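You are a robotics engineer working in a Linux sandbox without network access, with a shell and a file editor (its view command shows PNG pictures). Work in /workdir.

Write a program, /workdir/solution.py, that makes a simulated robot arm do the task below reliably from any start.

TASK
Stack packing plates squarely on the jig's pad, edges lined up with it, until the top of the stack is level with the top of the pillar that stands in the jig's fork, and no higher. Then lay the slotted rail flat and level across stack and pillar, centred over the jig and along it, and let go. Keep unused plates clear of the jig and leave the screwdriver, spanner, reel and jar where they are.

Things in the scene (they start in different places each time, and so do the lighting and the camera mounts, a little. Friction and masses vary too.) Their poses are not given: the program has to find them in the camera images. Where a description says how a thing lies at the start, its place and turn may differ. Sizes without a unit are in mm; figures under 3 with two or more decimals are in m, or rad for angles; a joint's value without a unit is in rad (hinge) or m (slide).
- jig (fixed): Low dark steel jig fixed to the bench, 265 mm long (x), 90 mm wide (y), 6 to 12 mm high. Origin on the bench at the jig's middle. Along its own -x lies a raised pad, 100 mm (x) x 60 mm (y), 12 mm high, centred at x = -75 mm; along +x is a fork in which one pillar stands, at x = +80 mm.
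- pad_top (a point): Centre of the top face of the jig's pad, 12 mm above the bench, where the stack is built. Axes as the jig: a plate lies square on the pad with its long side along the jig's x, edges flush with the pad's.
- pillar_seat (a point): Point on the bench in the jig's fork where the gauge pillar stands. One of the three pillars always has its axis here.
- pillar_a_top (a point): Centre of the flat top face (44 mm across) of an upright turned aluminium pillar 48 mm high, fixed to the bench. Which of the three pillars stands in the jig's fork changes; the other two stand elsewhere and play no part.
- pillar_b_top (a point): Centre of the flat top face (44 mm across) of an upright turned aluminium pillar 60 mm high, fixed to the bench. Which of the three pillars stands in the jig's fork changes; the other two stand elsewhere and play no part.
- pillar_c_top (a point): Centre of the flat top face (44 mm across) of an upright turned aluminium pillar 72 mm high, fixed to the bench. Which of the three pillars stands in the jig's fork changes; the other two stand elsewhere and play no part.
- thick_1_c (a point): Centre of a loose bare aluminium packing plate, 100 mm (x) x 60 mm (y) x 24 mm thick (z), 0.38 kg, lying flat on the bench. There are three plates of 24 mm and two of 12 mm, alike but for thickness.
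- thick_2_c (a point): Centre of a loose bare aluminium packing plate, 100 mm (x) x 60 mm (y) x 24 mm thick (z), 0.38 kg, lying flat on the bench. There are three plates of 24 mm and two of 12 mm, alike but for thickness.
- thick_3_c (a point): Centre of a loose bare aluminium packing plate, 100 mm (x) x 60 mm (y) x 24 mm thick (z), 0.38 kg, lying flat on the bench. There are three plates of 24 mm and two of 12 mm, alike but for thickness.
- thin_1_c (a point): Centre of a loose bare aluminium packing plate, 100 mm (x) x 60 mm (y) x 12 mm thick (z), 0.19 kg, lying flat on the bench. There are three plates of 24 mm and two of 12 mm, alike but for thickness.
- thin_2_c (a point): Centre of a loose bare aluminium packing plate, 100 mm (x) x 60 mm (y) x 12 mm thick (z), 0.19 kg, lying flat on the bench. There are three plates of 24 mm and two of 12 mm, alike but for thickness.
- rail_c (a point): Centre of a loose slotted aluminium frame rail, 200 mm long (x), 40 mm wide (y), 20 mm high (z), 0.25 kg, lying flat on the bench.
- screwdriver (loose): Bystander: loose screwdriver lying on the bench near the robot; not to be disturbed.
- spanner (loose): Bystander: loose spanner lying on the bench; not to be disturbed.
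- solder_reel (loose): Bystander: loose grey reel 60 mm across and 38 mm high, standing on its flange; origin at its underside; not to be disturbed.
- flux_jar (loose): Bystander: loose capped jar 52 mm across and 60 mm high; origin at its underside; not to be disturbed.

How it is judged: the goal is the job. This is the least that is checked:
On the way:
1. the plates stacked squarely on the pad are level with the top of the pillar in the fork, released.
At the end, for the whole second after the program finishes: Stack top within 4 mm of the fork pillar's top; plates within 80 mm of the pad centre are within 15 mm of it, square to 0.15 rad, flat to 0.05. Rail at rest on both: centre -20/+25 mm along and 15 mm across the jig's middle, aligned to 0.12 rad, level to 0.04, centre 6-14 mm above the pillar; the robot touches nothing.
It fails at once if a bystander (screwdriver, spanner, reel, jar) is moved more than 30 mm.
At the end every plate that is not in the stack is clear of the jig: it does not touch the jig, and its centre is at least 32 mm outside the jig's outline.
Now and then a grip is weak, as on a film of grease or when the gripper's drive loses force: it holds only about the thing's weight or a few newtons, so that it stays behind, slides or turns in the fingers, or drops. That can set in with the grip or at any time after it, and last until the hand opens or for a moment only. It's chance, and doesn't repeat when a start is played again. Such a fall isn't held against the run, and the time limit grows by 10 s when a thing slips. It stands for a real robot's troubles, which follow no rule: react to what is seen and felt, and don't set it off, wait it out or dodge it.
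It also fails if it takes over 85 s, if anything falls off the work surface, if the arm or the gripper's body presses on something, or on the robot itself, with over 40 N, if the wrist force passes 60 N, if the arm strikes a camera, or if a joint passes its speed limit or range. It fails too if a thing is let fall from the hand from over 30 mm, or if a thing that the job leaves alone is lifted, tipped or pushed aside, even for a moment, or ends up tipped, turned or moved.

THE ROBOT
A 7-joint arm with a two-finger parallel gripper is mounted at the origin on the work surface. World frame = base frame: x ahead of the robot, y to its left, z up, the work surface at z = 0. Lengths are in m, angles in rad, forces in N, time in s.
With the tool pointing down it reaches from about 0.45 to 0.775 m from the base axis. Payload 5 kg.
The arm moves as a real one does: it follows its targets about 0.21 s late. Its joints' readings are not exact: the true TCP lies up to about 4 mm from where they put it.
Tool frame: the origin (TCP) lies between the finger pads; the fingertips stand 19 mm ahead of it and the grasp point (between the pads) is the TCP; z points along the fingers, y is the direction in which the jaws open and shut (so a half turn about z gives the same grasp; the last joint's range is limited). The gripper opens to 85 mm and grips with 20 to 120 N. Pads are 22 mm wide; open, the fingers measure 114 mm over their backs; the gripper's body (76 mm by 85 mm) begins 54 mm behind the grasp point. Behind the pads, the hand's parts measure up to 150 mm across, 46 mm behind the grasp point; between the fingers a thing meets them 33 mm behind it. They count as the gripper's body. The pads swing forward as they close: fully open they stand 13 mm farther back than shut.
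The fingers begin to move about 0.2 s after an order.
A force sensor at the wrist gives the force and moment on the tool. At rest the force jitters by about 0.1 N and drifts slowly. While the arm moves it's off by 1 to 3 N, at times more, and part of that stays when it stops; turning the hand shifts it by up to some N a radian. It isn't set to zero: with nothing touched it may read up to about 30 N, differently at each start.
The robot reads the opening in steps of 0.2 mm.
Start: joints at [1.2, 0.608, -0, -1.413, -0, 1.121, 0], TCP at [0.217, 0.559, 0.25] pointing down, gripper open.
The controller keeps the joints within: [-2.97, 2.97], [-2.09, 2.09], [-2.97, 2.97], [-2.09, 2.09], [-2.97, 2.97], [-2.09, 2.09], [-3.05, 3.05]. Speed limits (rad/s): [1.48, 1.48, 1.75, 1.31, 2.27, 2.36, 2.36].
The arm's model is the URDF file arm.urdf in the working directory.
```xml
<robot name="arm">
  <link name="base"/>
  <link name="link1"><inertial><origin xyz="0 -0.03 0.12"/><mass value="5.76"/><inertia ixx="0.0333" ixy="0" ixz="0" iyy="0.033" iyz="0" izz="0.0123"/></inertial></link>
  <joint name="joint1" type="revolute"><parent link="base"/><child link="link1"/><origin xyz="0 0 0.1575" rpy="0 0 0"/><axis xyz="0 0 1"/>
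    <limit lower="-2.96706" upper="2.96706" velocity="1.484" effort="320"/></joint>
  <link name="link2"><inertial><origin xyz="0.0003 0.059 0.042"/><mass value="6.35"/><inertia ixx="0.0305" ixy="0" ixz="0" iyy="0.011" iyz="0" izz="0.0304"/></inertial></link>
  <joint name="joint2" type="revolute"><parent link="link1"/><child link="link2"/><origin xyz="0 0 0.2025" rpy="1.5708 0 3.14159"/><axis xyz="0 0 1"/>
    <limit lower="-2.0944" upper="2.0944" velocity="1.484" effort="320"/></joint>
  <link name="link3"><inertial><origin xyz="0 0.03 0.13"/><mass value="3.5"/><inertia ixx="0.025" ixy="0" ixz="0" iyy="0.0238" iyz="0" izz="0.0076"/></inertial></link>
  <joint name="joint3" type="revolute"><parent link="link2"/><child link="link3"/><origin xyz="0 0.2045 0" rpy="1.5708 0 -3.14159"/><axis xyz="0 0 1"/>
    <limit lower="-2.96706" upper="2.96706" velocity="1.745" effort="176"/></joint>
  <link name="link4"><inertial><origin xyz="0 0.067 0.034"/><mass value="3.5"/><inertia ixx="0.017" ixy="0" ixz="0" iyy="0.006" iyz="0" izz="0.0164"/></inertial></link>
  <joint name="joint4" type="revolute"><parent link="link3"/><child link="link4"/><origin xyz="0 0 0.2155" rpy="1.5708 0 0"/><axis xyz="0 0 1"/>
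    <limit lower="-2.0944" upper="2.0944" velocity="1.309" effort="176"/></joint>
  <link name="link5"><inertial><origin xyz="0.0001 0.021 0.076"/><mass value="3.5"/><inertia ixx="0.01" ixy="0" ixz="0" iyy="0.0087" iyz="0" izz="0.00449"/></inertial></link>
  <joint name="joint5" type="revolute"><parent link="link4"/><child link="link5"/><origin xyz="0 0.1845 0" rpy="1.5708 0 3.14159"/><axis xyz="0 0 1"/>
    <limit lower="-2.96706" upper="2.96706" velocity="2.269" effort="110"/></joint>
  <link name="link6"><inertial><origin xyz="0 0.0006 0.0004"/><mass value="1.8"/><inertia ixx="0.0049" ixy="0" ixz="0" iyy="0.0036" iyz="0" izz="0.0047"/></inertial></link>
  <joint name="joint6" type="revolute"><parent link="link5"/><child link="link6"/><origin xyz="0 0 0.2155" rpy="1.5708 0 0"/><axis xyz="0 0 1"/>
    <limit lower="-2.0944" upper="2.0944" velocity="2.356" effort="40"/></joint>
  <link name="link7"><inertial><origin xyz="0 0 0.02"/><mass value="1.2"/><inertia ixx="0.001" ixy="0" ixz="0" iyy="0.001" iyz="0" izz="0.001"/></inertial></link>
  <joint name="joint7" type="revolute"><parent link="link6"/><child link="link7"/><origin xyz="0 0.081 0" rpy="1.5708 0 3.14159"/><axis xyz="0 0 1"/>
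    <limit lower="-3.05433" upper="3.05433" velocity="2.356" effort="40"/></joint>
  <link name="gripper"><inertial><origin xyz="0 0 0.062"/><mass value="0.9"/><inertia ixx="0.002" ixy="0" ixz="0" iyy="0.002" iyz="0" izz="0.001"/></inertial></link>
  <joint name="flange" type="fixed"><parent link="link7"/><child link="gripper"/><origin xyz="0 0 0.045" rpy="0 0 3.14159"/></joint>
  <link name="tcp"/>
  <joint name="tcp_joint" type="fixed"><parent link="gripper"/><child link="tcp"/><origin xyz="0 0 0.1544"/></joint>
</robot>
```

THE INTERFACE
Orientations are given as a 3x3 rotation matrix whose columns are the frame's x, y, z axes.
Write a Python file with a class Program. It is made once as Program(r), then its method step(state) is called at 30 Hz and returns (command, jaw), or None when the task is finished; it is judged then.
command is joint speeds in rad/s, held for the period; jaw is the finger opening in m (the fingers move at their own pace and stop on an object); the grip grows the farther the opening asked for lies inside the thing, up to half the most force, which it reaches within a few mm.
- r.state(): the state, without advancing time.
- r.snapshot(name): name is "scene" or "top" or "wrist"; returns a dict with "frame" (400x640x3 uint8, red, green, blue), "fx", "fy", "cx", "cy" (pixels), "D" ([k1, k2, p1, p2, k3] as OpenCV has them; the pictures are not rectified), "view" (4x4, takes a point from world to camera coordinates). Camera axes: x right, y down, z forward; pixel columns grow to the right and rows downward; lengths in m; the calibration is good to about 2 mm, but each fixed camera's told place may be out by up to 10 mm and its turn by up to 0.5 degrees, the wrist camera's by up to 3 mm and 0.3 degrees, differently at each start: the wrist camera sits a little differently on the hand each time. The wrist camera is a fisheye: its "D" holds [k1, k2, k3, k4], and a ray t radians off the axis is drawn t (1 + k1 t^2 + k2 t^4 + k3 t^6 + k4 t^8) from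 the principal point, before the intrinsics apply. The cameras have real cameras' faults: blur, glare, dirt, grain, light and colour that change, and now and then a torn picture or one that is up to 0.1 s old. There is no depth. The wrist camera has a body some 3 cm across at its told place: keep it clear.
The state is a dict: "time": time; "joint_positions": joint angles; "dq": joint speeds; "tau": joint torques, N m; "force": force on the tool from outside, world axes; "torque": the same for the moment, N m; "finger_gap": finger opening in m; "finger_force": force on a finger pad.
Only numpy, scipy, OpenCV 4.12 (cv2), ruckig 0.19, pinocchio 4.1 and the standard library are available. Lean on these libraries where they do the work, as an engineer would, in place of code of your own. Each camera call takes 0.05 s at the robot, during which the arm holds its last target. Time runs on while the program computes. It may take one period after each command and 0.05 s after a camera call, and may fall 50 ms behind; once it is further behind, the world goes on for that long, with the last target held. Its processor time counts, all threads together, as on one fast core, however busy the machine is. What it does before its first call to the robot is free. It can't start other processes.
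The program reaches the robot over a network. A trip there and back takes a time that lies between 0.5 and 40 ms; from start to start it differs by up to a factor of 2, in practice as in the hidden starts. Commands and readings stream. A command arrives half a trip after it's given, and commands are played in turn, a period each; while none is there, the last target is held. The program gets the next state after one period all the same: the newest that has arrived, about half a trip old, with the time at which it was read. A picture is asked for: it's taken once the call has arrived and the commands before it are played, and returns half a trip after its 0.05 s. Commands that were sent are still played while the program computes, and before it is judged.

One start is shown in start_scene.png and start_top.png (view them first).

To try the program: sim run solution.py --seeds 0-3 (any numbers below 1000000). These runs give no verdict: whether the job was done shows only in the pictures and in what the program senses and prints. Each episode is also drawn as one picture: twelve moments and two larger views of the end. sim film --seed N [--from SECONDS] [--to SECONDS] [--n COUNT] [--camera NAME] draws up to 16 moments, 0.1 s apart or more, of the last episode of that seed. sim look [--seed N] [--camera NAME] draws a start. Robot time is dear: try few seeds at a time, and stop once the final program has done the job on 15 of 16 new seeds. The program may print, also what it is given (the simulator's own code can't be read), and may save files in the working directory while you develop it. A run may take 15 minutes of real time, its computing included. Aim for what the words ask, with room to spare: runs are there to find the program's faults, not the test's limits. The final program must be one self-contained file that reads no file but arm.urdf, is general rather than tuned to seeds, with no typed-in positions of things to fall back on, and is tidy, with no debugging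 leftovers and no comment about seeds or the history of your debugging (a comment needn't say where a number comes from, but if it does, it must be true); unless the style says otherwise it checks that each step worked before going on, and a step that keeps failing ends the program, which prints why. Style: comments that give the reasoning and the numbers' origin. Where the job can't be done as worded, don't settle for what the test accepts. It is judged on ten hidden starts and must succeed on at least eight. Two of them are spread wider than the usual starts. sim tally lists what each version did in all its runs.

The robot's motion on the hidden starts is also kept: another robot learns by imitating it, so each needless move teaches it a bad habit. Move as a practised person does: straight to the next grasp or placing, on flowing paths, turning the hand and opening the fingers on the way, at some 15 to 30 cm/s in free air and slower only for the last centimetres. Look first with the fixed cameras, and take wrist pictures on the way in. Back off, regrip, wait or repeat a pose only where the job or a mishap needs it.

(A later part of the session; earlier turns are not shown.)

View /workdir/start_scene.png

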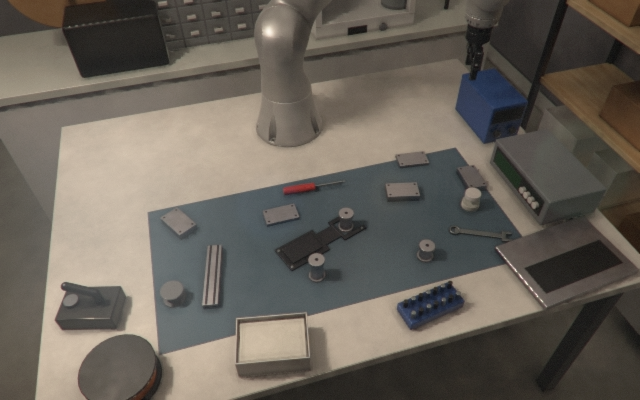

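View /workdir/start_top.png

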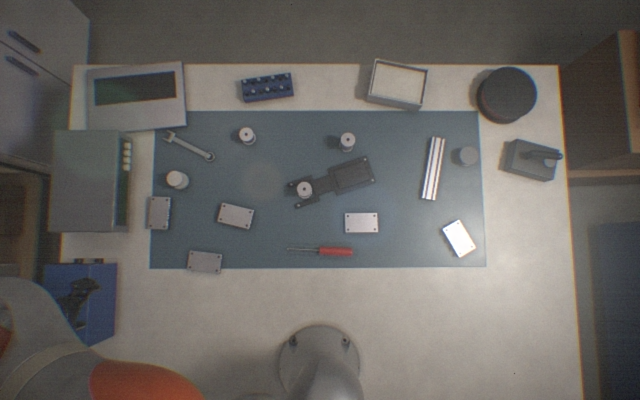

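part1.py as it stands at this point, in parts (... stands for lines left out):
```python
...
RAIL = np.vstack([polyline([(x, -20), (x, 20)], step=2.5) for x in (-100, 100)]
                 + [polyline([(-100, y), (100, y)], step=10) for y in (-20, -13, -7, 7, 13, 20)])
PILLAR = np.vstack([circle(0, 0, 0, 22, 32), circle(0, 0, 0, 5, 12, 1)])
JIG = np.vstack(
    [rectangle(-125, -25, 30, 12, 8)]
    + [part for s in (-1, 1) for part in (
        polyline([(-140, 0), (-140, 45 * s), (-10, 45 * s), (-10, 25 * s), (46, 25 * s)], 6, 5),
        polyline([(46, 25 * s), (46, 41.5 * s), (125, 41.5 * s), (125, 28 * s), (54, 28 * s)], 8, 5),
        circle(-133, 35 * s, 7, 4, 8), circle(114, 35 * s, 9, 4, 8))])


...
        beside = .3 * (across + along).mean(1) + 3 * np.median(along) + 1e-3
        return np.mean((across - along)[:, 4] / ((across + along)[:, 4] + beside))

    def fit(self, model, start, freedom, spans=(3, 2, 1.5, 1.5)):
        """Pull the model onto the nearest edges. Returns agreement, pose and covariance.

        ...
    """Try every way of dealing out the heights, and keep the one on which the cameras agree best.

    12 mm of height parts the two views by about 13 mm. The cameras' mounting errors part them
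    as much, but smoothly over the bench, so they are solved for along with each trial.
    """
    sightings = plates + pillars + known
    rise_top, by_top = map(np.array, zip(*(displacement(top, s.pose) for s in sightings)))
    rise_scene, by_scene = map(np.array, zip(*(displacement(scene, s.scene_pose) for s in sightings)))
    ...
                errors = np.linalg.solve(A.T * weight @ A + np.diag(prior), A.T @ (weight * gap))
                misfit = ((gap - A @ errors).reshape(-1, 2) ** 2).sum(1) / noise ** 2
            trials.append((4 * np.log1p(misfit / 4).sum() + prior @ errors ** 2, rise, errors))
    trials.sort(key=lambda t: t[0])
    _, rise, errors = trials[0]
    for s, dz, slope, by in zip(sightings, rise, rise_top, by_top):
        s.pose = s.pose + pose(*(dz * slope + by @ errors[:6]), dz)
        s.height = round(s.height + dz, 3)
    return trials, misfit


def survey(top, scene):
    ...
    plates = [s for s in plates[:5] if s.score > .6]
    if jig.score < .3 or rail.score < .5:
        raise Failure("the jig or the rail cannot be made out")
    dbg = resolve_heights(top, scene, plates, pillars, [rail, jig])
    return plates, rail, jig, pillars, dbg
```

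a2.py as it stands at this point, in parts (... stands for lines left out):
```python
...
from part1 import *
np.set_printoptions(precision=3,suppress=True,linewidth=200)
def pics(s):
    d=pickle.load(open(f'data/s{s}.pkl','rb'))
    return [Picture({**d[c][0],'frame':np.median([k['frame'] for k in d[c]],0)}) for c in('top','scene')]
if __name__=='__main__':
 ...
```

```bash
cd /workdir; python3 - <<'E'
t=open('part1.py').read()
t=t.replace("""        polyline([(-140, 0), (-140, 45 * s), (-10, 45 * s), (-10, 25 * s), (46, 25 * s)], 6, 5),
        polyline([(46, 25 * s), (46, 41.5 * s), (125, 41.5 * s), (125, 28 * s), (54, 28 * s)], 8, 5),
        circle(-133, 35 * s, 7, 4, 8), circle(114, 35 * s, 9, 4, 8))])""","""        polyline(np.array(JIG_OUTLINE) * (1, s), 6, 6),
        circle(-133, 35 * s, 8, 4, 10), circle(113, 35 * s, 8, 4, 10))])""")
t=t.replace("JIG = np.vstack(\n","JIG_OUTLINE = [(-140, 0), (-140, 45), (-10, 45), (-10, 25), (46, 25), (46, 42), (125, 42),\n               (125, 28), (54, 28), (54, 0)]  # one half; the other is its mirror image\nJIG = np.vstack(\n")
t=t.replace("""    trials.sort(key=lambda t: t[0])
    _, rise, errors = trials[0]
""","""    _, rise, errors = min(trials, key=lambda t: t[0])
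""").replace("    return trials, misfit\n","    return by_top.mean(0) @ errors[:6]\n")
t=t.replace("""so they are solved for along with each trial.
""","""so they are solved for along with each trial.
    Corrects the sightings, and returns the mean correction to what the top camera sees.
""")
t=t.replace("""    dbg = resolve_heights(top, scene, plates, pillars, [rail, jig])
    return plates, rail, jig, pillars, dbg
""","""    return plates, rail, jig, pillars, resolve_heights(top, scene, plates, pillars, [rail, jig])
""")
t=t.replace("spans=(3, 2, 1.5, 1.5)","spans=(3, 2.5, 2, 1.5, 1.5)")
open('part1.py','w').write(t)
E
cat > part2.py <<'E'


# ---------------------------------------------------------------------------- the bench

class Thing:
    """What is believed about a plate, the rail or the jig.

    Poses are kept as the wrist camera would report them. Its mounting error and the arm's own
    then enter a part's pose in the hand and the jig's pose alike, and cancel in the placing.
    """

    def __init__(self, name, model, size, sighting):
        self.name, self.model, self.size = name, model, size
        self.height, self.pose = sighting.height, sighting.pose
        self.home = self.pose.copy()
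        self.cov = np.diag(pose(.009, .009, .003, .025, 1e-5, 1e-5) ** 2)
        self.seen_close = False
        self.mishaps = 0

    def doubt(self):
        return np.sqrt(np.linalg.eigvalsh(self.cov[:2, :2])[-1])

    def tilted(self):
        return self.cov[4, 4] > 1e-8

    def update(self, measured, cov):
        gain = self.cov @ np.linalg.inv(self.cov + cov)
        self.pose = self.pose + gain @ (measured - self.pose)
        self.cov = self.cov - gain @ self.cov

    def underside(self):
        """Points on the bottom face, in the thing's own frame."""
        x, y = (np.linspace(-s / 2, s / 2, round(s / .016) + 1) for s in self.size)
        return np.array(list(itertools.product(x, y, [-self.height])))

    def block(self, p):
        return matrix(compose(p, pose(z=-self.height / 2))), np.r_[self.size, self.height] / 2 + .001


class Plan:
    """A plan of the bench, for choosing grasps and the height of a reach."""

    CELL, SIZE = .003, (300, 460)

    def __init__(self, top, correction):
        self.corner = np.array([.08, -.69])
        # Bystanders are whatever is brighter or less blue than the surface around it, which
        # leaves out shadows. They are not told apart, so all count as tall as the jar.
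        view = cv2.blur(top.plan_view(self.corner - correction, self.SIZE, .01, self.CELL), (2, 2))
        around = cv2.medianBlur((view * 15).astype(np.uint8), 45) / 15
        warmth = [(v[..., 0] - v[..., 2]) / (v[..., 0] + v[..., 2]) for v in (view, around)]
        odd = (warmth[0] > warmth[1] + .035) | (view[..., 1] > 1.15 * around[..., 1])
        self.clutter = cv2.morphologyEx(odd.astype(np.uint8), cv2.MORPH_OPEN, np.ones((2, 2)))
        self.clutter = self.clutter.astype(np.float32) * TALLEST_BYSTANDER

    def cells(self, points):
        return np.round((points[..., :2] - self.corner) / self.CELL).astype(np.int32)

    def draw(self, heights, p, size, z):
        corners = np.array([(-1, -1, 0), (1, -1, 0), (1, 1, 0), (-1, 1, 0)]) * np.r_[size, 0] / 2
        cv2.fillConvexPoly(heights, self.cells(apply(matrix(p), corners)), float(z))

    def heights(self, boxes):
        """A height map of boxes (pose of the top face, size); a tilted one counts by its high edge."""
        heights = np.zeros_like(self.clutter)
        tops = [p[2] + np.abs(np.sin(p[4:])) @ size / 2 for p, size in boxes]
        for i in np.argsort(tops):
            self.draw(heights, *boxes[i], tops[i])
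        return heights

    def grown(self, heights, margin):
        n = 2 * round(margin / self.CELL) + 1
        return cv2.dilate(heights, cv2.getStructuringElement(cv2.MORPH_ELLIPSE, (n, n)))

    def gaps(self, heights, poses, points):
        """For each pose of the hand, how far each of its points is above the map."""
        world = np.array([apply(matrix(p), points) for p in poses])
        cells = np.clip(self.cells(world), 0, np.array(self.SIZE) - 1)
        return world[..., 2] - heights[cells[..., 1], cells[..., 0]]


# ---------------------------------------------------------------------------- arm and hand

def fingertip(opening):
    """How far the tips stand below the TCP: 19 mm shut and 13 mm less fully open, on an arc."""
    return .019 - .013 * (opening / .085) ** 2.6


def hand_underside(opening):
    """The lowest points of fingers, knuckles, palm and camera, in the hand's frame."""
    y, tip = opening / 2, fingertip(opening)
    rows = [(.011, y + .001, -tip), (.011, y + .008, -tip), (.011, y + .0145, -tip),
            (.014, y + .024, .02), (.014, y + .033, .04), (.02, 0, .033), (.038, .043, .054)]
    points = [(i * x, j * y, z) for x, y, z in rows for i in (-1, 0, 1) for j in (-1, 1)]
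    return np.array(points + [(.095, .019, .107)])


def hand_blocks(hand, opening):
    """Boxes round fingers, knuckles and body, sized to cover them in the wrist pictures."""
    y = opening / 2
    boxes = [((0, 0, .12), (.042, .075, .04))]
    for s in (-1, 1):
        boxes += [((0, s * (y + .006), .02), (.013, .009, .022 + fingertip(opening))),
                  ((0, s * (y + .01), .06), (.02, .026, .035))]
    return [(matrix(hand) @ matrix(pose(*middle)), np.array(half)) for middle, half in boxes]


class Arm:
    """Kinematics. Joint 3 stays put, which keeps the elbow up and makes the solution unique."""

    FREE = [0, 1, 3, 4, 5, 6]
    TURN_OVER = np.diag([1., -1, -1, 1])
    SHOULDER, WRIST = np.array([0, 0, .36]), .2804  # from the URDF; the wrist is above the TCP
    SPAN = .417, .805  # shoulder to wrist, with the elbow just short of its stop and of straight

    def __init__(self):
        self.model = pin.buildModelFromUrdf("arm.urdf")
        self.data = self.model.createData()
        self.tcp = self.model.getFrameId("tcp")
        self.limit = self.model.upperPositionLimit - .012
        self.top_speed = self.model.velocityLimit

    def hand(self, q):
        pin.framesForwardKinematics(self.model, self.data, q)
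        return pose_of(self.data.oMf[self.tcp].homogeneous @ self.TURN_OVER, q[0] - q[6])

    def joints(self, hand, q):
        """Newton steps from q. At the very ends of its reach the hand leans to get there."""
        T = matrix(hand)
        span = np.linalg.norm(T[:3, 3] + self.WRIST * T[:3, 2] - self.SHOULDER)
        lean = (np.clip(span, *self.SPAN) - span) / self.WRIST
        T[:3, :3] = pin.exp3(lean * np.array([-hand[1], hand[0], 0]) / np.hypot(*hand[:2])) @ T[:3, :3]
        goal, q = pin.SE3(T @ self.TURN_OVER), q.copy()
        for _ in range(3):
            J = pin.computeFrameJacobian(self.model, self.data, q, self.tcp)[:, self.FREE]
            error = pin.log6(pin.updateFramePlacement(self.model, self.data, self.tcp).actInv(goal)).vector
            q[self.FREE] += np.linalg.solve(J.T @ J + 1e-6 * np.eye(6), J.T @ error)
        return np.clip(q, -self.limit, self.limit)


def arc(start, goal, crest, lead_out, lead_in):
    """Poses along one sweep: straight out along the fingers, over, and straight in.

    The part between is a Bezier curve that leaves and arrives upright. It is laid out in polar
    coordinates, since a chord can pass nearer to the base than the elbow allows.
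    """
    a, b = compose(start, lead_out * UP), compose(goal, lead_in * UP)
    ends = np.array([[np.hypot(*p[:2]), np.arctan2(p[1], p[0]), *p[2:]] for p in (a, b)])
    controls = np.repeat(ends, 3, axis=0)
    over_a, over_b = max(a[2], crest), max(b[2], crest)
    controls[1:5, 2] = (a[2] + over_a) / 2, over_a, over_b, (b[2] + over_b) / 2
    curve = BPoly(controls[:, None], [0, 1])(np.linspace(0, 1, 41))
    curve[:, :2] = curve[:, :1] * np.c_[np.cos(curve[:, 1]), np.sin(curve[:, 1])]
    return np.vstack([np.linspace(start, a, 5)[:-1], curve, np.linspace(b, goal, 11)[1:]])


class Reach:
    """Poses timed into one flowing move that slows over its last centimetres."""

    SPEED, ACCELERATION = .27, .7

    def __init__(self, arm, q, poses, end_speed=0.):
        lever = np.array([1, 1, 1, .1, .1, .1])  # a turn counts as the travel of a point 0.1 m out
        poses = poses[np.r_[True, np.linalg.norm(np.diff(poses, axis=0) * lever, axis=1) > 1e-6]]
        steps = np.diff(poses, axis=0) * lever
        ds = np.linalg.norm(steps, axis=1)
        left = np.r_[np.cumsum(ds[::-1])[::-1], 0]
        qs = np.array(list(itertools.accumulate(poses, lambda q, p: arm.joints(p, q), initial=q))[1:])
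        by_joints = (.65 * arm.top_speed * ds[:, None] / (np.abs(np.diff(qs, axis=0)) + 1e-9)).min(1)
        bend = np.linalg.norm(np.diff(steps / ds[:, None], axis=0), axis=1) * 2 / (ds[1:] + ds[:-1])
        v = np.r_[0, np.minimum.reduce([by_joints[1:], by_joints[:-1],
                                        np.sqrt(1.3 * self.ACCELERATION / (bend + 1e-9)),
                                        np.minimum(self.SPEED, .02 + 4.5 * left[1:-1])]), end_speed]
        for i in range(len(ds)):
            v[i + 1] = min(v[i + 1], np.sqrt(v[i] ** 2 + 2 * self.ACCELERATION * ds[i]))
        for i in reversed(range(len(ds))):
            v[i] = min(v[i], np.sqrt(v[i + 1] ** 2 + 2 * self.ACCELERATION * ds[i]))
        times = np.r_[0, np.cumsum(2 * ds / (v[1:] + v[:-1]))]
        ticks = np.linspace(0, times[-1], int(np.ceil(times[-1] / DT)) + 1)[1:]
        samples = PchipInterpolator(times, np.c_[poses, left])(ticks)
        self.poses, self.left = samples[:, :6], samples[:, 6]


# ---------------------------------------------------------------------------- the job

class Program:
    TIP_GAP = .005         # fingertips above a part's underside: more than the arm's 4 mm error
    SQUEEZE = .010         # asked for inside a part; empty fingers give themselves away by closing
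    LIGHT_SQUEEZE = .0003  # some 15 N, so that a part slides in the pads before it presses hard
    CREEP = .007           # m/s at touch-down; contact builds by about 50 N per mm
    TOUCH = 6.             # N; twice what the force sensor is off by in motion
    SEEN = {"plate": .4, "rail": .4, "jig": .25}  # least agreement; the dark jig has faint edges
    TRIES = 5

    def __init__(self, r):
        self.arm, self.r = Arm(), r
        self.script = self.job()
        self.state = self.q = self.target = None
        self.jaw = .085
        self.velocity = pose()
        self.track, self.lifts = deque(maxlen=4), deque(maxlen=10)
        self.stack = []
        self.held = self.in_hand = None
        self.floor = 0.

    def step(self, state):
        self.state = state
        self.hand = self.arm.hand(state["joint_positions"])
        self.track.append(self.hand)
        self.lifts.append(state["force"][2])
        if self.q is None:
            self.q, self.target = state["joint_positions"].copy(), self.hand
        before = self.target
        try:
            next(self.script)
        except StopIteration:
            return None
        except Failure as why:
            print(f"Giving up: {why}.")
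            return None
        self.velocity = (self.target - before) / DT
        speeds = (self.arm.joints(self.target, self.q) - self.q) / DT
        speeds /= max(1, np.max(np.abs(speeds) / (.85 * self.arm.top_speed)))
        self.q = self.q + speeds * DT
        return speeds, self.jaw

    # Each generator below yields once per control period, with self.target and self.jaw set.

    def job(self):
        self.look_round()
        while True:
            thing, to_jig = self.next_move()
            try:
                yield from self.pick(thing)
                yield from self.place(thing, to_jig)
            except Mishap as what:
                print(f"{self.state['time']:.1f} s: the {thing.name} {what}.")
                thing.mishaps += 1
                if thing.mishaps >= self.TRIES:
                    raise Failure(f"{self.TRIES} tries with the same {thing.name} went wrong")
                yield from self.recover(thing)
            if to_jig and self.seated(thing):
                if thing is self.rail:
                    break
                self.stack.append(thing)
        yield from self.go(np.linspace(self.target, self.target + .06 * UP, 20))
        print(f"Done: {len(self.stack)} plates and the rail on the {self.pillar * 1000:.0f} mm pillar.")

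    # ---- deciding

    def look_round(self):
        """Survey with the fixed cameras. The median of three frames drops grain and torn ones."""
        wrist = self.r.snapshot("wrist")
        self.mount = wrist["view"] @ matrix(self.hand)  # takes the hand's frame to the camera's
        for last in (False, False, True):
            shots = [[self.r.snapshot(name) for name in ("top", "scene")] for _ in range(3)]
            top, scene = (Picture({**s[0], "frame": np.sort([x["frame"] for x in s], 0)[1]})
                          for s in zip(*shots))
            try:
                plates, rail, jig, pillars, correction = survey(top, scene)
                break
            except Failure:
                if last:
                    raise
        self.pillar = pillars[0].height
        self.plates = [Thing("plate", PLATE, PLATE_SIZE, s) for s in plates]
        self.rail = Thing("rail", RAIL, RAIL_SIZE, rail)
        self.jig = Thing("jig", jig_with_pillar(self.pillar), None, jig)
        # The camera goes on the pillar's side, where it has the best of the jig in view.
        azimuth = np.arctan2(jig.pose[1], jig.pose[0])
        self.jig.pose[3] = azimuth + wrap(jig.pose[3] - azimuth)
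        self.spare_pillars = [s.pose for s in pillars[1:]]
        self.plan = Plan(top, correction)
        for p, size in self.boxes():  # known things, with their sides and halos, are no clutter
            self.plan.draw(self.plan.clutter, p, np.add(size, .024), 0)

    def boxes(self, without=None):
        """Everything known, as (pose of the top face, size)."""
        jig = [(pose(-.075, 0, .006), (.13, .09)), (pose(.0575, 0, .008), (.135, .084)),
               (pose(PAD_X, 0, PAD_TOP), PLATE_SIZE), (pose(SEAT_X, 0, self.pillar), (.046, .046))]
        return ([(compose(self.jig.pose, p), size) for p, size in jig]
                + [(p, (.046, .046)) for p in self.spare_pillars]
                + [(t.pose, t.size) for t in self.plates + [self.rail] if t is not without])

    def level(self):
        return PAD_TOP + sum(plate.height for plate in self.stack)

    def seat(self, thing, level=None):
        """The pose that the thing should have on top of the stack."""
        z = (level or self.level()) + thing.height
        return compose(self.jig.pose, pose(0 if thing is self.rail else PAD_X, 0, z))

    def seated(self, thing, level=None):
        seat = self.seat(thing, level)
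        error = facing(thing.pose, seat[3]) - seat
        return np.hypot(*error[:2]) < .005 and abs(error[2]) < .004 and np.abs(error[3:]).max() < .04

    def on_jig(self, thing):
        """Whether any of the thing lies on the jig or within 15 mm of its outline."""
        points = apply(np.linalg.inv(matrix(self.jig.pose)) @ matrix(thing.pose), thing.underside())
        return ((np.abs(points[:, 0] + .0075) < .1475) & (np.abs(points[:, 1]) < .06)).any()

    def next_move(self):
        """The thing to move next, and whether it goes onto the jig or back where it came from."""
        strays = [t for t in self.plates + [self.rail]
                  if t not in self.stack and t.mishaps and self.on_jig(t)]
        if self.stack and not self.seated(self.stack[-1], self.level() - self.stack[-1].height):
            return (strays[0], False) if strays else (self.stack.pop(), True)
        wanted = self.pillar - self.level()
        if strays:
            stray = max(strays, key=lambda t: t.pose[2])
            return stray, wanted < .001 if stray is self.rail else stray.height < wanted + .001
        if wanted < .001:
            return self.rail, True
        return self.best_plate(wanted), True

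    def best_plate(self, wanted):
        """The first plate of the cheapest set that makes up the wanted height.

        Costs are in metres of travel, with a surcharge for a cramped grasp or for carrying over
        a bystander, which a slipping plate might hit.
        """
        pad = compose(self.jig.pose, pose(PAD_X))
        costs = {}
        for plate in self.plates:
            if plate not in self.stack:
                grasp, _, awkwardness = self.choose_grasp(plate)
                route = arc(grasp, pad, 0, 0, 0)[12:38:3]
                beneath = self.plan.gaps(self.plan.clutter, route * (1 - UP), plate.underside() * [1, 1, 0])
                costs[plate] = (2 * distance(grasp, pad) + .1 * abs(grasp[3] - pad[3]) + awkwardness
                                + 2 * np.mean(beneath < -.03) + .05 * plate.mishaps + .3)
        orders = [order for n in (1, 2, 3, 4) for order in itertools.permutations(costs, n)
                  if abs(sum(plate.height for plate in order) - wanted) < .001]
        if not orders:
            raise Failure(f"the plates in sight cannot make up the last {wanted * 1000:.0f} mm")
        return min(orders, key=lambda order: sum(costs[plate] for plate in order)
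                   + distance(self.target, order[0].pose) - distance(pad, order[0].pose))[0]

    def grasp_pose(self, thing, along=0., higher=0.):
        # Of the height error that the wrist camera reports, about half is its own, not the arm's.
        z = self.TIP_GAP + fingertip(thing.size[1]) - thing.height + higher - self.floor / 2
        return compose(thing.pose, pose(along, 0, z))

    def choose_grasp(self, thing):
        """Across the width, as near the middle and as wide open as the neighbours allow.

        Returns the hand's pose, the opening, and what the grasp's awkwardness costs.
        """
        # Of the two half turns, take the one that works the last joint least, there and back.
        azimuth = np.arctan2(thing.pose[1], thing.pose[0])
        at_jig = np.arctan2(self.jig.pose[1], self.jig.pose[0]) - self.jig.pose[3]
        wrists = [w for w in wrap(azimuth - thing.pose[3], np.pi) + np.pi * np.arange(-1, 2) if abs(w) < 2.95]
        wrist = min(wrists, key=lambda w: abs(w - self.q[6]) + 1.2 * abs(w - at_jig))
        thing.pose = facing(thing.pose, azimuth - wrist)

        solid = self.plan.heights(self.boxes(without=thing))
        near = np.maximum(self.plan.grown(solid, .006), self.plan.grown(self.plan.clutter, .003))
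        solid = self.plan.grown(solid, .003)
        options = []
        for spare, along in itertools.product((.020, .014, .010), (0, -.012, .012, -.024, .024)):
            opening, grasp = thing.size[1] + spare, self.grasp_pose(thing, along)
            points = hand_underside(opening)
            points[:18, 2] = -fingertip(thing.size[1])  # the tips come down as the fingers close
            higher = max(0, .0025 - self.plan.gaps(solid, [grasp], points).min())
            crowded = np.mean(self.plan.gaps(near, [grasp], points) < 0)
            cost = 40 * higher + 3 * crowded + 8 * abs(along) + 8 * (.020 - spare)
            options.append((cost, self.grasp_pose(thing, along, higher), opening))
            if cost == 0:
                break
        cost, grasp, opening = min(options, key=lambda option: option[0])
        return grasp, opening, cost

    def route(self, goal, lead_in, least_crest=0.):
        """The lowest arc on which the hand and its load pass 15 mm above everything."""
        points = hand_underside(self.held.size[1] if self.held else self.jaw)
        if self.held:
            points = np.vstack([points, apply(matrix(self.in_hand), self.held.underside())])
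        heights = np.maximum(self.plan.heights(self.boxes(without=self.held)), self.plan.clutter)
        heights = self.plan.grown(heights, .009)
        lead_out = .01 if self.held else .02 if self.target[2] < .12 else 0.
        lowest = max(least_crest, goal[2] + lead_in + min(.03, distance(self.target, goal) / 4))
        options = []
        for crest in lowest + .015 * np.arange(9):
            poses = arc(self.target, goal, crest, lead_out, lead_in)
            between = poses[6:44:2]
            # Close to either end, hand and load are bound to be near the things they came for.
            away = np.array([min(distance(p, poses[4]), distance(p, poses[44])) for p in between])
            short = np.minimum(.015, away) - self.plan.gaps(heights, between, points).min(1)
            short = np.max(short * (away > .006), initial=0)
            options.append((crest + 8 * short, poses))
            if short == 0:
                break
        return min(options, key=lambda option: option[0])[1]

    # ---- seeing

    def wrist_picture(self):
        """A wrist picture that knows what hides its view, and the hand's pose when it was taken."""
        shot = self.r.snapshot("wrist")
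        hand = pose_of(np.linalg.inv(shot["view"]) @ self.mount, self.hand[3])
        blocks = hand_blocks(hand, self.state["finger_gap"])
        if self.held:
            blocks.append(self.held.block(compose(hand, self.in_hand)))
        return Picture(shot, blocks=blocks), hand

    def observe(self, thing, picture):
        """Correct the belief about a thing from a wrist picture. Returns whether it was seen."""
        # A picture may be 0.1 s old, and then shows the thing moved as the hand has moved since.
        stale = compose(self.track[-1], compose(inverse(self.track[0]), thing.pose)) - thing.pose
        if len(picture.visible(thing.model, thing.pose)) < .4 * len(thing.model):
            return False
        reach = .005 + 3 * thing.doubt() + np.hypot(*stale[:2])
        n = min(3, round((2 * np.sqrt(thing.cov[3, 3]) + abs(stale[3])) / .02))
        agreement, measured, cov = picture.locate(
            thing.model, thing.pose, reach, ANY_WAY if thing.tilted() else LYING_FLAT, .02 * np.arange(-n, n + 1))
        if agreement < self.SEEN[thing.name]:
            return False
        before = thing.pose
        thing.update(measured, 2 * cov + np.diag(pose(.0007, .0007, .0008, .004, .01, .01) ** 2)
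                     + np.outer(stale, stale) / 4)
        if not thing.seen_close:
            thing.seen_close = True
            self.shift_unseen(thing.pose - before)
        return True

    def shift_unseen(self, change):
        """The fixed cameras' error is much the same all over the bench, so pass a correction on."""
        change = change * [1, 1, 1, 0, 0, 0]
        self.plan.corner = self.plan.corner + change[:2]
        self.spare_pillars = [p + change for p in self.spare_pillars]
        self.floor += change[2]
        for thing in self.plates + [self.rail, self.jig]:
            if not thing.seen_close:
                thing.pose = thing.pose + change
                thing.cov = np.diag(pose(.005, .005, .002, .025, 1e-5, 1e-5) ** 2)

    def measure(self, thing, picture, guess, reach):
        """Take the thing's pose from a picture made at rest. Returns whether it was seen."""
        agreement, measured, _ = picture.locate(
            thing.model, guess, reach, ANY_WAY if thing.tilted() else LYING_FLAT, (-.06, -.03, 0, .03, .06))
        if agreement < self.SEEN[thing.name]:
            return False
        thing.pose = measured
        return True

    def check_grip(self, picture):
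        """See whether the part has slid or turned between the fingers, and if so where it is now."""
        picture = Picture(picture.shot, self.mount, hand_blocks(pose(), self.state["finger_gap"]))
        agreement, now, _ = picture.fit(self.held.model, self.in_hand, BETWEEN_JAWS)
        if agreement < .8 * self.grip_agreement:
            # It can only have slid down, or turned about the line between the pads.
            starts = [compose(pose(0, 0, -.008, pitch=turn), self.in_hand + (.008 - slide) * UP)
                      for slide in (0, .005, .01) for turn in np.arange(-.6, .61, .1)]
            starts.sort(key=lambda p: -picture.agreement(self.held.model[::2], p))
            fits = [picture.fit(self.held.model, p, BETWEEN_JAWS)[:2] for p in starts[:3]]
            agreement, now = max(fits + [(agreement, now)], key=lambda fit: fit[0])
        moved = np.abs(now - self.in_hand)
        if agreement > self.SEEN[self.held.name] and (moved[:3].max() > .0015 or moved[4] > .04):
            print(f"{self.state['time']:.1f} s: the {self.held.name} has shifted in the fingers.")
            self.in_hand, self.grip_agreement = now, agreement

    def check_pillar(self, picture):
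        """Measure the pillar from close by; the fixed cameras' verdict has to hold up."""
        def agreement(height):
            top = compose(self.jig.pose, pose(SEAT_X, 0, height))
            return picture.fit(PILLAR, top, AT_KNOWN_HEIGHT + .001 * UP, (2, 1.5))[0]

        scores = {height: agreement(height) for height in PILLAR_HEIGHTS}
        best = max(scores, key=scores.get)
        if scores[best] > scores[self.pillar] + .3:
            self.pillar, self.jig.model = best, jig_with_pillar(best)

    def find(self, thing, spot):
        """Search round a spot for a part that may lie any way, on anything. Returns if it was found."""
        picture, _ = self.wrist_picture()
        others = [t.pose for t in self.plates if t is not thing]
        others.append(compose(self.jig.pose, pose(PAD_X, 0, PAD_TOP)))

        def is_new(p):
            return all(distance(p, o) > .012 or abs(p[2] - o[2]) > .007 for o in others)

        unblocked, found = Picture(picture.shot), []
        for rise in np.arange(0, self.level() + .012, .018):
            guess = pose(*spot[:2], self.floor + thing.height + rise)
            found += unblocked.search(thing.model, guess, .15, np.arange(0, np.pi, np.pi / 36), 3, .003)
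        starts = [p for _, p in sorted(found, key=lambda match: -match[0])]
        fits = [picture.fit(thing.model, p, ANY_WAY) for p in starts[:8]]
        fits = sorted((fit for fit in fits if is_new(fit[1])), key=lambda fit: -fit[0])
        if fits and fits[0][0] < .7:  # perhaps it leans on something
            fits += [picture.locate(thing.model, fits[0][1] * [1, 1, 1, 1, 0, 0] + pose(pitch=pitch, roll=roll),
                                    .02, ANY_WAY, (-.08, 0, .08))
                     for pitch in (-.36, -.18, 0, .18, .36) for roll in (-.25, 0, .25)]
        fits = [fit for fit in fits if fit[0] > .5 and is_new(fit[1])
                and len(picture.visible(thing.model, fit[1])) > .7 * len(thing.model)]
        if not fits:
            return False
        _, thing.pose, _ = max(fits, key=lambda fit: fit[0])
        leaning = np.abs(thing.pose[4:]).max() > .05
        if not leaning:
            thing.pose = picture.fit(thing.model, thing.pose * [1, 1, 1, 1, 0, 0], LYING_FLAT)[1]
        thing.cov = np.diag(pose(.003, .003, .002, .02, *[.04 if leaning else 1e-5] * 2) ** 2)
        thing.seen_close = True
        if self.stack and self.on_jig(thing):  # it may have knocked the stack as it fell
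            picture.blocks.append(thing.block(thing.pose))
            self.measure(self.stack[-1], picture, self.stack[-1].pose, .02)
        return True

    # ---- moving

    def follow(self, poses, aim=None, end_speed=0.):
        """Step the target along the poses, yielding the distance left.

        aim() is where the move should end by the latest knowledge; the difference from the
        planned end is blended in on the way.
        """
        reach = Reach(self.arm, self.q, poses, end_speed)
        blender, blend, out = Ruckig(6, DT), InputParameter(6), OutputParameter(6)
        blend.max_velocity = [.1] * 3 + [.7] * 3
        blend.max_acceleration = [.6] * 3 + [4.] * 3
        blend.max_jerk = [8.] * 3 + [50.] * 3
        last = len(reach.poses) - 1
        for i in itertools.count():
            blend.target_position = list(aim() - poses[-1]) if aim else [0.] * 6
            blending = blender.update(blend, out) == Result.Working
            out.pass_to_input(blend)
            self.target = reach.poses[min(i, last)] + out.new_position
            yield reach.left[min(i, last)]
            if i >= last and not blending:
                return

    def go(self, poses):
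        for _ in self.follow(poses):
            yield
        while np.linalg.norm((self.hand - self.target)[:3]) > .003:  # the arm runs 0.2 s behind
            yield

    def brake(self):
        velocity = self.velocity
        for share in np.linspace(1, 0, 8)[1:]:
            self.target = self.target + share * velocity * DT
            yield

    def wait(self, until, timeout):
        for _ in range(round(timeout / DT)):
            if until():
                break
            yield

    def pick(self, thing):
        """Reach for a part, correcting by wrist pictures on the way in, and grip it."""
        grasp, self.jaw, _ = self.choose_grasp(thing)
        on_thing = compose(inverse(thing.pose), grasp) + self.floor / 2 * UP
        depth = fingertip(thing.size[1]) - on_thing[2]  # of the tips below the top face
        if depth < .004:
            raise Failure(f"the fingers have no room beside the {thing.name}")
        far = distance(self.target, grasp) > .05
        looks = [.11, .06, .04] if far else [.05]
        for left in self.follow(self.route(grasp, depth + .005, .11 if far else 0.),
                                lambda: compose(thing.pose, on_thing - self.floor / 2 * UP)):
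            yield
            if looks and left < looks[0]:
                looks.pop(0)
                if thing.doubt() > .0015:
                    self.observe(thing, self.wrist_picture()[0])
                if not looks and not thing.seen_close:
                    raise Mishap("is not where the fixed cameras put it")

        width = thing.size[1]
        self.jaw = width - self.SQUEEZE
        yield from self.wait(lambda: self.state["finger_force"] > 25 and self.state["finger_gap"] < width + .001, .8)
        if abs(self.state["finger_gap"] - width) > .004:
            raise Mishap("is not between the fingers")
        if self.state["finger_force"] < 12:
            raise Mishap("is held too weakly to lift")
        # Closing centres and squares the part; this picture is what later ones are compared with.
        picture, hand = self.wrist_picture()
        expected = compose(inverse(hand), thing.pose) * [1, 0, 1, 0, 1, 0]
        picture = Picture(picture.shot, self.mount, hand_blocks(pose(), width))
        self.grip_agreement, seen, _ = picture.locate(
            thing.model, expected, .006, BETWEEN_JAWS if thing.tilted() else LYING_FLAT)
        self.held = thing
        self.in_hand = seen if self.grip_agreement > self.SEEN[thing.name] else expected

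    def place(self, thing, to_jig):
        """Carry the held part over, set it down by feel, let go and check where it lies."""
        def destination():
            return self.seat(thing) if to_jig else facing(thing.home, self.hand[3]) + self.floor * UP

        fixed = None if to_jig else destination()

        def aim():  # 2 mm short, the rest being left to touch
            return compose(destination() if to_jig else fixed, inverse(self.in_hand)) + .002 * UP

        def touching():
            return self.lifts[-1] - np.median(list(self.lifts)[:6]) > self.TOUCH

        def check_held():
            gone = self.state["finger_gap"] < width - .005 or (self.jaw > width - .001 and self.state["finger_force"] < .2)
            if gone:
                raise Mishap("has slipped from the fingers")

        width = thing.size[1]
        looks = [.04] if self.jig.doubt() < .002 else [.10, .05, .025]
        touched = False
        for left in self.follow(self.route(aim(), .014), aim, self.CREEP):
            yield
            check_held()
            if looks and left < looks[0]:
                looks.pop(0)
                picture, _ = self.wrist_picture()
                self.check_grip(picture)
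                if to_jig and self.jig.doubt() > .0012:
                    self.observe(self.jig, picture)
                if to_jig and not looks and not self.jig.seen_close:
                    print("The wrist camera cannot make out the jig; going by the fixed cameras.")
            if left < .02:
                self.jaw = width - self.LIGHT_SQUEEZE
                if touched := touching():
                    break
        # No deeper than the fingertips allow: a greasy part would slide up without being felt.
        lowest = aim()[2] - .002 - (self.TIP_GAP - .001)
        while not touched and self.target[2] > lowest:
            self.target = self.target - self.CREEP * DT * UP
            yield
            check_held()
            touched = touching()
        if touched:  # take back the lead that the target has on the arm, or the force keeps growing
            self.target = self.target + (self.hand[2] - self.target[2]) * UP

        self.jaw, self.held = width + .018, None
        yield from self.wait(lambda: self.state["finger_gap"] > width + .003, 1.)
        picture, hand = self.wrist_picture()
        thing.pose = compose(hand, self.in_hand) * [1, 1, 1, 1, 0, 0]
        thing.cov = np.diag(pose(.001, .001, .001, .01, 1e-5, 1e-5) ** 2)
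        seen = self.measure(thing, picture, thing.pose, .012)
        if to_jig and thing is not self.rail:
            picture.blocks.append(thing.block(thing.pose))
            self.track.extend([hand] * len(self.track))
            self.observe(self.jig, picture)
            if not self.stack:
                self.check_pillar(picture)
        if not seen or (to_jig and not self.seated(thing)):
            raise Mishap("does not lie as it should")

    def recover(self, thing):
        """Stop, open the hand and find out where the part has got to."""
        spot = self.hand if self.held else thing.pose
        self.jaw, self.held = min(.085, thing.size[1] + .025), None
        yield from self.brake()
        yield from self.wait(lambda: self.state["finger_gap"] > self.jaw - .004, 1.)
        yield from self.wait(lambda: np.linalg.norm((self.hand - self.target)[:3]) < .002, 1.)
        if self.find(thing, spot):
            return
        for z in (.15, .2):  # from higher up the hand hides less of the bench
            lookout = pose(*spot[:2], max(z, self.level() + z - .05), self.target[3])
            yield from self.go(self.route(lookout, 0.))
            yield from self.wait(lambda: False, .2)
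            if self.find(thing, spot):
                return
        if thing is self.rail or distance(spot, self.jig.pose) < .2:
            raise Failure(f"the {thing.name} cannot be found lying face up")
        self.plates.remove(thing)
        self.plan.draw(self.plan.clutter, spot * [1, 1, 1, 1, 0, 0], (.16, .16), TALLEST_BYSTANDER)
E
cat > dev_tail.py <<'E'


# ---- development logging
import pickle, time, os
np.set_printoptions(precision=4, suppress=True, linewidth=200)
_P = Program
class Rec:
    def __init__(s, r, f): s.r, s.f = r, f
    def snapshot(s, n):
        a = s.r.snapshot(n); pickle.dump(('pic', n, a, s.p.state['time']), s.f); return a
class Program(_P):
    def __init__(self, r):
        name = 'logs/%d.pkl' % time.time_ns(); print(name)
        self.f = open(name, 'wb'); rec = Rec(r, self.f); rec.p = self
        super().__init__(rec)
    def log(self, *a): print('%.2f' % self.state['time'], *a)
    def step(self, st):
        t = time.process_time(); out = super().step(st); t = time.process_time() - t
        pickle.dump(('st', st, self.target, self.hand, self.jaw, t), self.f); self.f.flush()
        return out
    def look_round(self):
        super().look_round()
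        self.log('pillar', self.pillar, 'jig', self.jig.pose[[0, 1, 3]], [(p.height, *p.pose[:2].round(2).tolist()) for p in self.plates])
    def observe(self, thing, picture):
        b = thing.pose.copy(); L = picture.locate; got = []
        def loc(*a): got.append(L(*a)); return got[-1]
        picture.locate = loc
        ok = super().observe(thing, picture)
        if VERBOSE or not ok: self.log(' obs', thing.name, ok, '%.2f' % got[0][0] if got else 'hidden', 'meas', ((got[0][1] - b) * 1000)[:4].round(1) if got else '', 'doubt %.1f' % (1000 * thing.doubt()), 'z %.3f' % self.hand[2])
        return ok
    def pick(self, thing):
        g, o, c = self.choose_grasp(thing)
        self.log('pick', thing.name, thing.height, g[[0, 1, 3]].round(2), 'open', round(o, 3), 'cost %.2f' % c)
        yield from super().pick(thing)
        self.log(' held', '%.2f' % self.grip_agreement, (self.in_hand * 1000).round(1), 'floor %.1f' % (self.floor * 1000), 'z %.1f' % (self.hand[2] * 1000))
    def check_grip(self, picture):
        b = self.in_hand; super().check_grip(picture)
        if b is not self.in_hand: self.log('  in hand', (self.in_hand * 1000).round(1), '%.2f' % self.grip_agreement)
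    def place(self, thing, to_jig):
        try: yield from super().place(thing, to_jig)
        finally:
            if not self.held:
                s = self.seat(thing); e = compose(inverse(s), facing(thing.pose, s[3]))
                self.log(' placed err', (e[:4] * 1000).round(1), 'touch dz %.1f' % (1000 * (self.hand[2] + self.in_hand[2] - s[2])), 'Fmax %.0f' % (max(self.lifts) - self.lifts[-1]))
    def find(self, thing, spot):
        ok = super().find(thing, spot); self.log(' find', ok, thing.pose, 'spot', spot[:3], 'hand', self.hand[:4]); return ok
VERBOSE = True
E
cat > go.sh <<'E'
#!/bin/bash
# usage: go.sh seeds [extra tail]
cd /workdir; mkdir -p logs; cat part1.py part2.py > solution.py; cat solution.py dev_tail.py $2 > dev.py
sim run dev.py --seeds $1 > run.log
python3 - <<'P'
import re,os
t=open('run.log').read()
for blk in re.split(r'(?m)^(?=seed \d+:)',t):
    m=re.match(r'seed (\d+):',blk); n=re.search(r'logs/\d+.pkl',blk)
    if m and n: os.rename(n.group(),f'logs/s{m.group(1)}.pkl')
print(re.sub(r'(?m)^ *(logs/\d+.pkl|printed:)\n','',t).replace('(forces smoothed over 0.04 s; joint_speed as a share of its limit)',''))
P
E
chmod +x go.sh; cat part1.py part2.py > solution.py; cat > a5.py <<'E'
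from solution import *
import pickle,time
class R:
    def __init__(s,d): s.d=d; s.i={}
    def snapshot(s,n): s.i[n]=s.i.get(n,-1)+1; return s.d[n][s.i[n]%len(s.d[n])]
ims=[]
for s in range(16):
    d=pickle.load(open(f'data/s{s}.pkl','rb'));P=Program(R(d));t=time.process_time();P.step(d['st']);t=time.process_time()-t
    t1=time.process_time();P.next_move();t1=time.process_time()-t1
    print(s,'%.2f %.3f'%(t,t1),P.pillar,[(p.height,round(float(P.choose_grasp(p)[2]),2)) for p in P.plates+[P.rail]])
    H=P.plan.heights(P.boxes());im=np.dstack([H*3000+(H>0)*40]*3).clip(0,255).astype(np.uint8);im[P.plan.clutter>0,2]=255
    ims.append(im.transpose(1,0,2)[::-1,::-1])
cv2.imwrite('a.png',np.vstack([np.hstack(ims[i:i+4]) for i in range(0,16,4)]))
E
OMP_NUM_THREADS=1 python3 a5.py
```

View /workdir/a.png

```text
0 0.48 0.007 0.06 [(np.float64(0.024), 0.0), (np.float64(0.012), 0.0), (np.float64(0.012), 0.0), (np.float64(0.024), 0.17), (np.float64(0.024), 0.07), (np.float64(0.02), 0.0)]
1 0.43 0.007 0.06 [(np.float64(0.024), 0.0), (np.float64(0.012), 0.0), (np.float64(0.024), 0.0), (np.float64(0.012), 0.0), (np.float64(0.024), 0.28), (np.float64(0.02), 0.0)]
2 0.44 0.006 0.072 [(np.float64(0.024), 0.0), (np.float64(0.024), 0.0), (np.float64(0.024), 0.0), (np.float64(0.012), 0.0), (np.float64(0.012), 0.47), (np.float64(0.02), 0.0)]
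3 0.43 0.006 0.048 [(np.float64(0.024), 0.0), (np.float64(0.024), 0.0), (np.float64(0.012), 0.0), (np.float64(0.024), 0.0), (np.float64(0.012), 0.0), (np.float64(0.02), 0.0)]
4 0.43 0.006 0.048 [(np.float64(0.024), 0.0), (np.float64(0.024), 0.0), (np.float64(0.012), 0.0), (np.float64(0.012), 0.0), (np.float64(0.024), 0.19), (np.float64(0.02), 0.0)]
5 0.44 0.005 0.048 [(np.float64(0.024), 0.0), (np.float64(0.012), 0.0), (np.float64(0.024), 0.0), (np.float64(0.024), 0.0), (np.float64(0.012), 0.0), (np.float64(0.02), 0.0)]
6 0.45 0.007 0.072 [(np.float64(0.024), 0.14), (np.float64(0.012), 0.0), (np.float64(0.024), 0.0), (np.float64(0.012), 0.0), (np.float64(0.024), 0.0), (np.float64(0.02), 0.0)]
7 0.44 0.007 0.072 [(np.float64(0.024), 0.0), (np.float64(0.012), 0.08), (np.float64(0.024), 0.0), (np.float64(0.012), 0.0), (np.float64(0.024), 0.0), (np.float64(0.02), 0.0)]
8 0.45 0.009 0.072 [(np.float64(0.012), 0.0), (np.float64(0.024), 0.21), (np.float64(0.024), 0.1), (np.float64(0.012), 0.0), (np.float64(0.024), 0.14), (np.float64(0.02), 0.0)]
9 0.45 0.007 0.048 [(np.float64(0.024), 0.0), (np.float64(0.024), 0.07), (np.float64(0.012), 0.0), (np.float64(0.012), 0.0), (np.float64(0.024), 0.0), (np.float64(0.02), 0.0)]
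10 0.45 0.006 0.072 [(np.float64(0.024), 0.0), (np.float64(0.024), 0.0), (np.float64(0.012), 0.0), (np.float64(0.024), 0.0), (np.float64(0.012), 0.0), (np.float64(0.02), 0.0)]
11 0.45 0.006 0.06 [(np.float64(0.024), 0.0), (np.float64(0.024), 0.0), (np.float64(0.012), 0.0), (np.float64(0.024), 0.0), (np.float64(0.012), 0.0), (np.float64(0.02), 0.0)]
12 0.46 0.009 0.072 [(np.float64(0.024), 0.21), (np.float64(0.024), 0.12), (np.float64(0.012), 0.0), (np.float64(0.024), 0.19), (np.float64(0.012), 0.0), (np.float64(0.02), 0.0)]
13 0.48 0.008 0.048 [(np.float64(0.024), 0.0), (np.float64(0.012), 0.0), (np.float64(0.024), 0.0), (np.float64(0.024), 0.28), (np.float64(0.012), 0.07), (np.float64(0.02), 0.0)]
14 0.46 0.007 0.072 [(np.float64(0.024), 0.0), (np.float64(0.012), 0.19), (np.float64(0.012), 0.0), (np.float64(0.024), 0.0), (np.float64(0.024), 0.0), (np.float64(0.02), 0.0)]
15 0.46 0.007 0.06 [(np.float64(0.012), 0.33), (np.float64(0.024), 0.0), (np.float64(0.012), 0.0), (np.float64(0.024), 0.0), (np.float64(0.024), 0.0), (np.float64(0.02), 0.0)]
```

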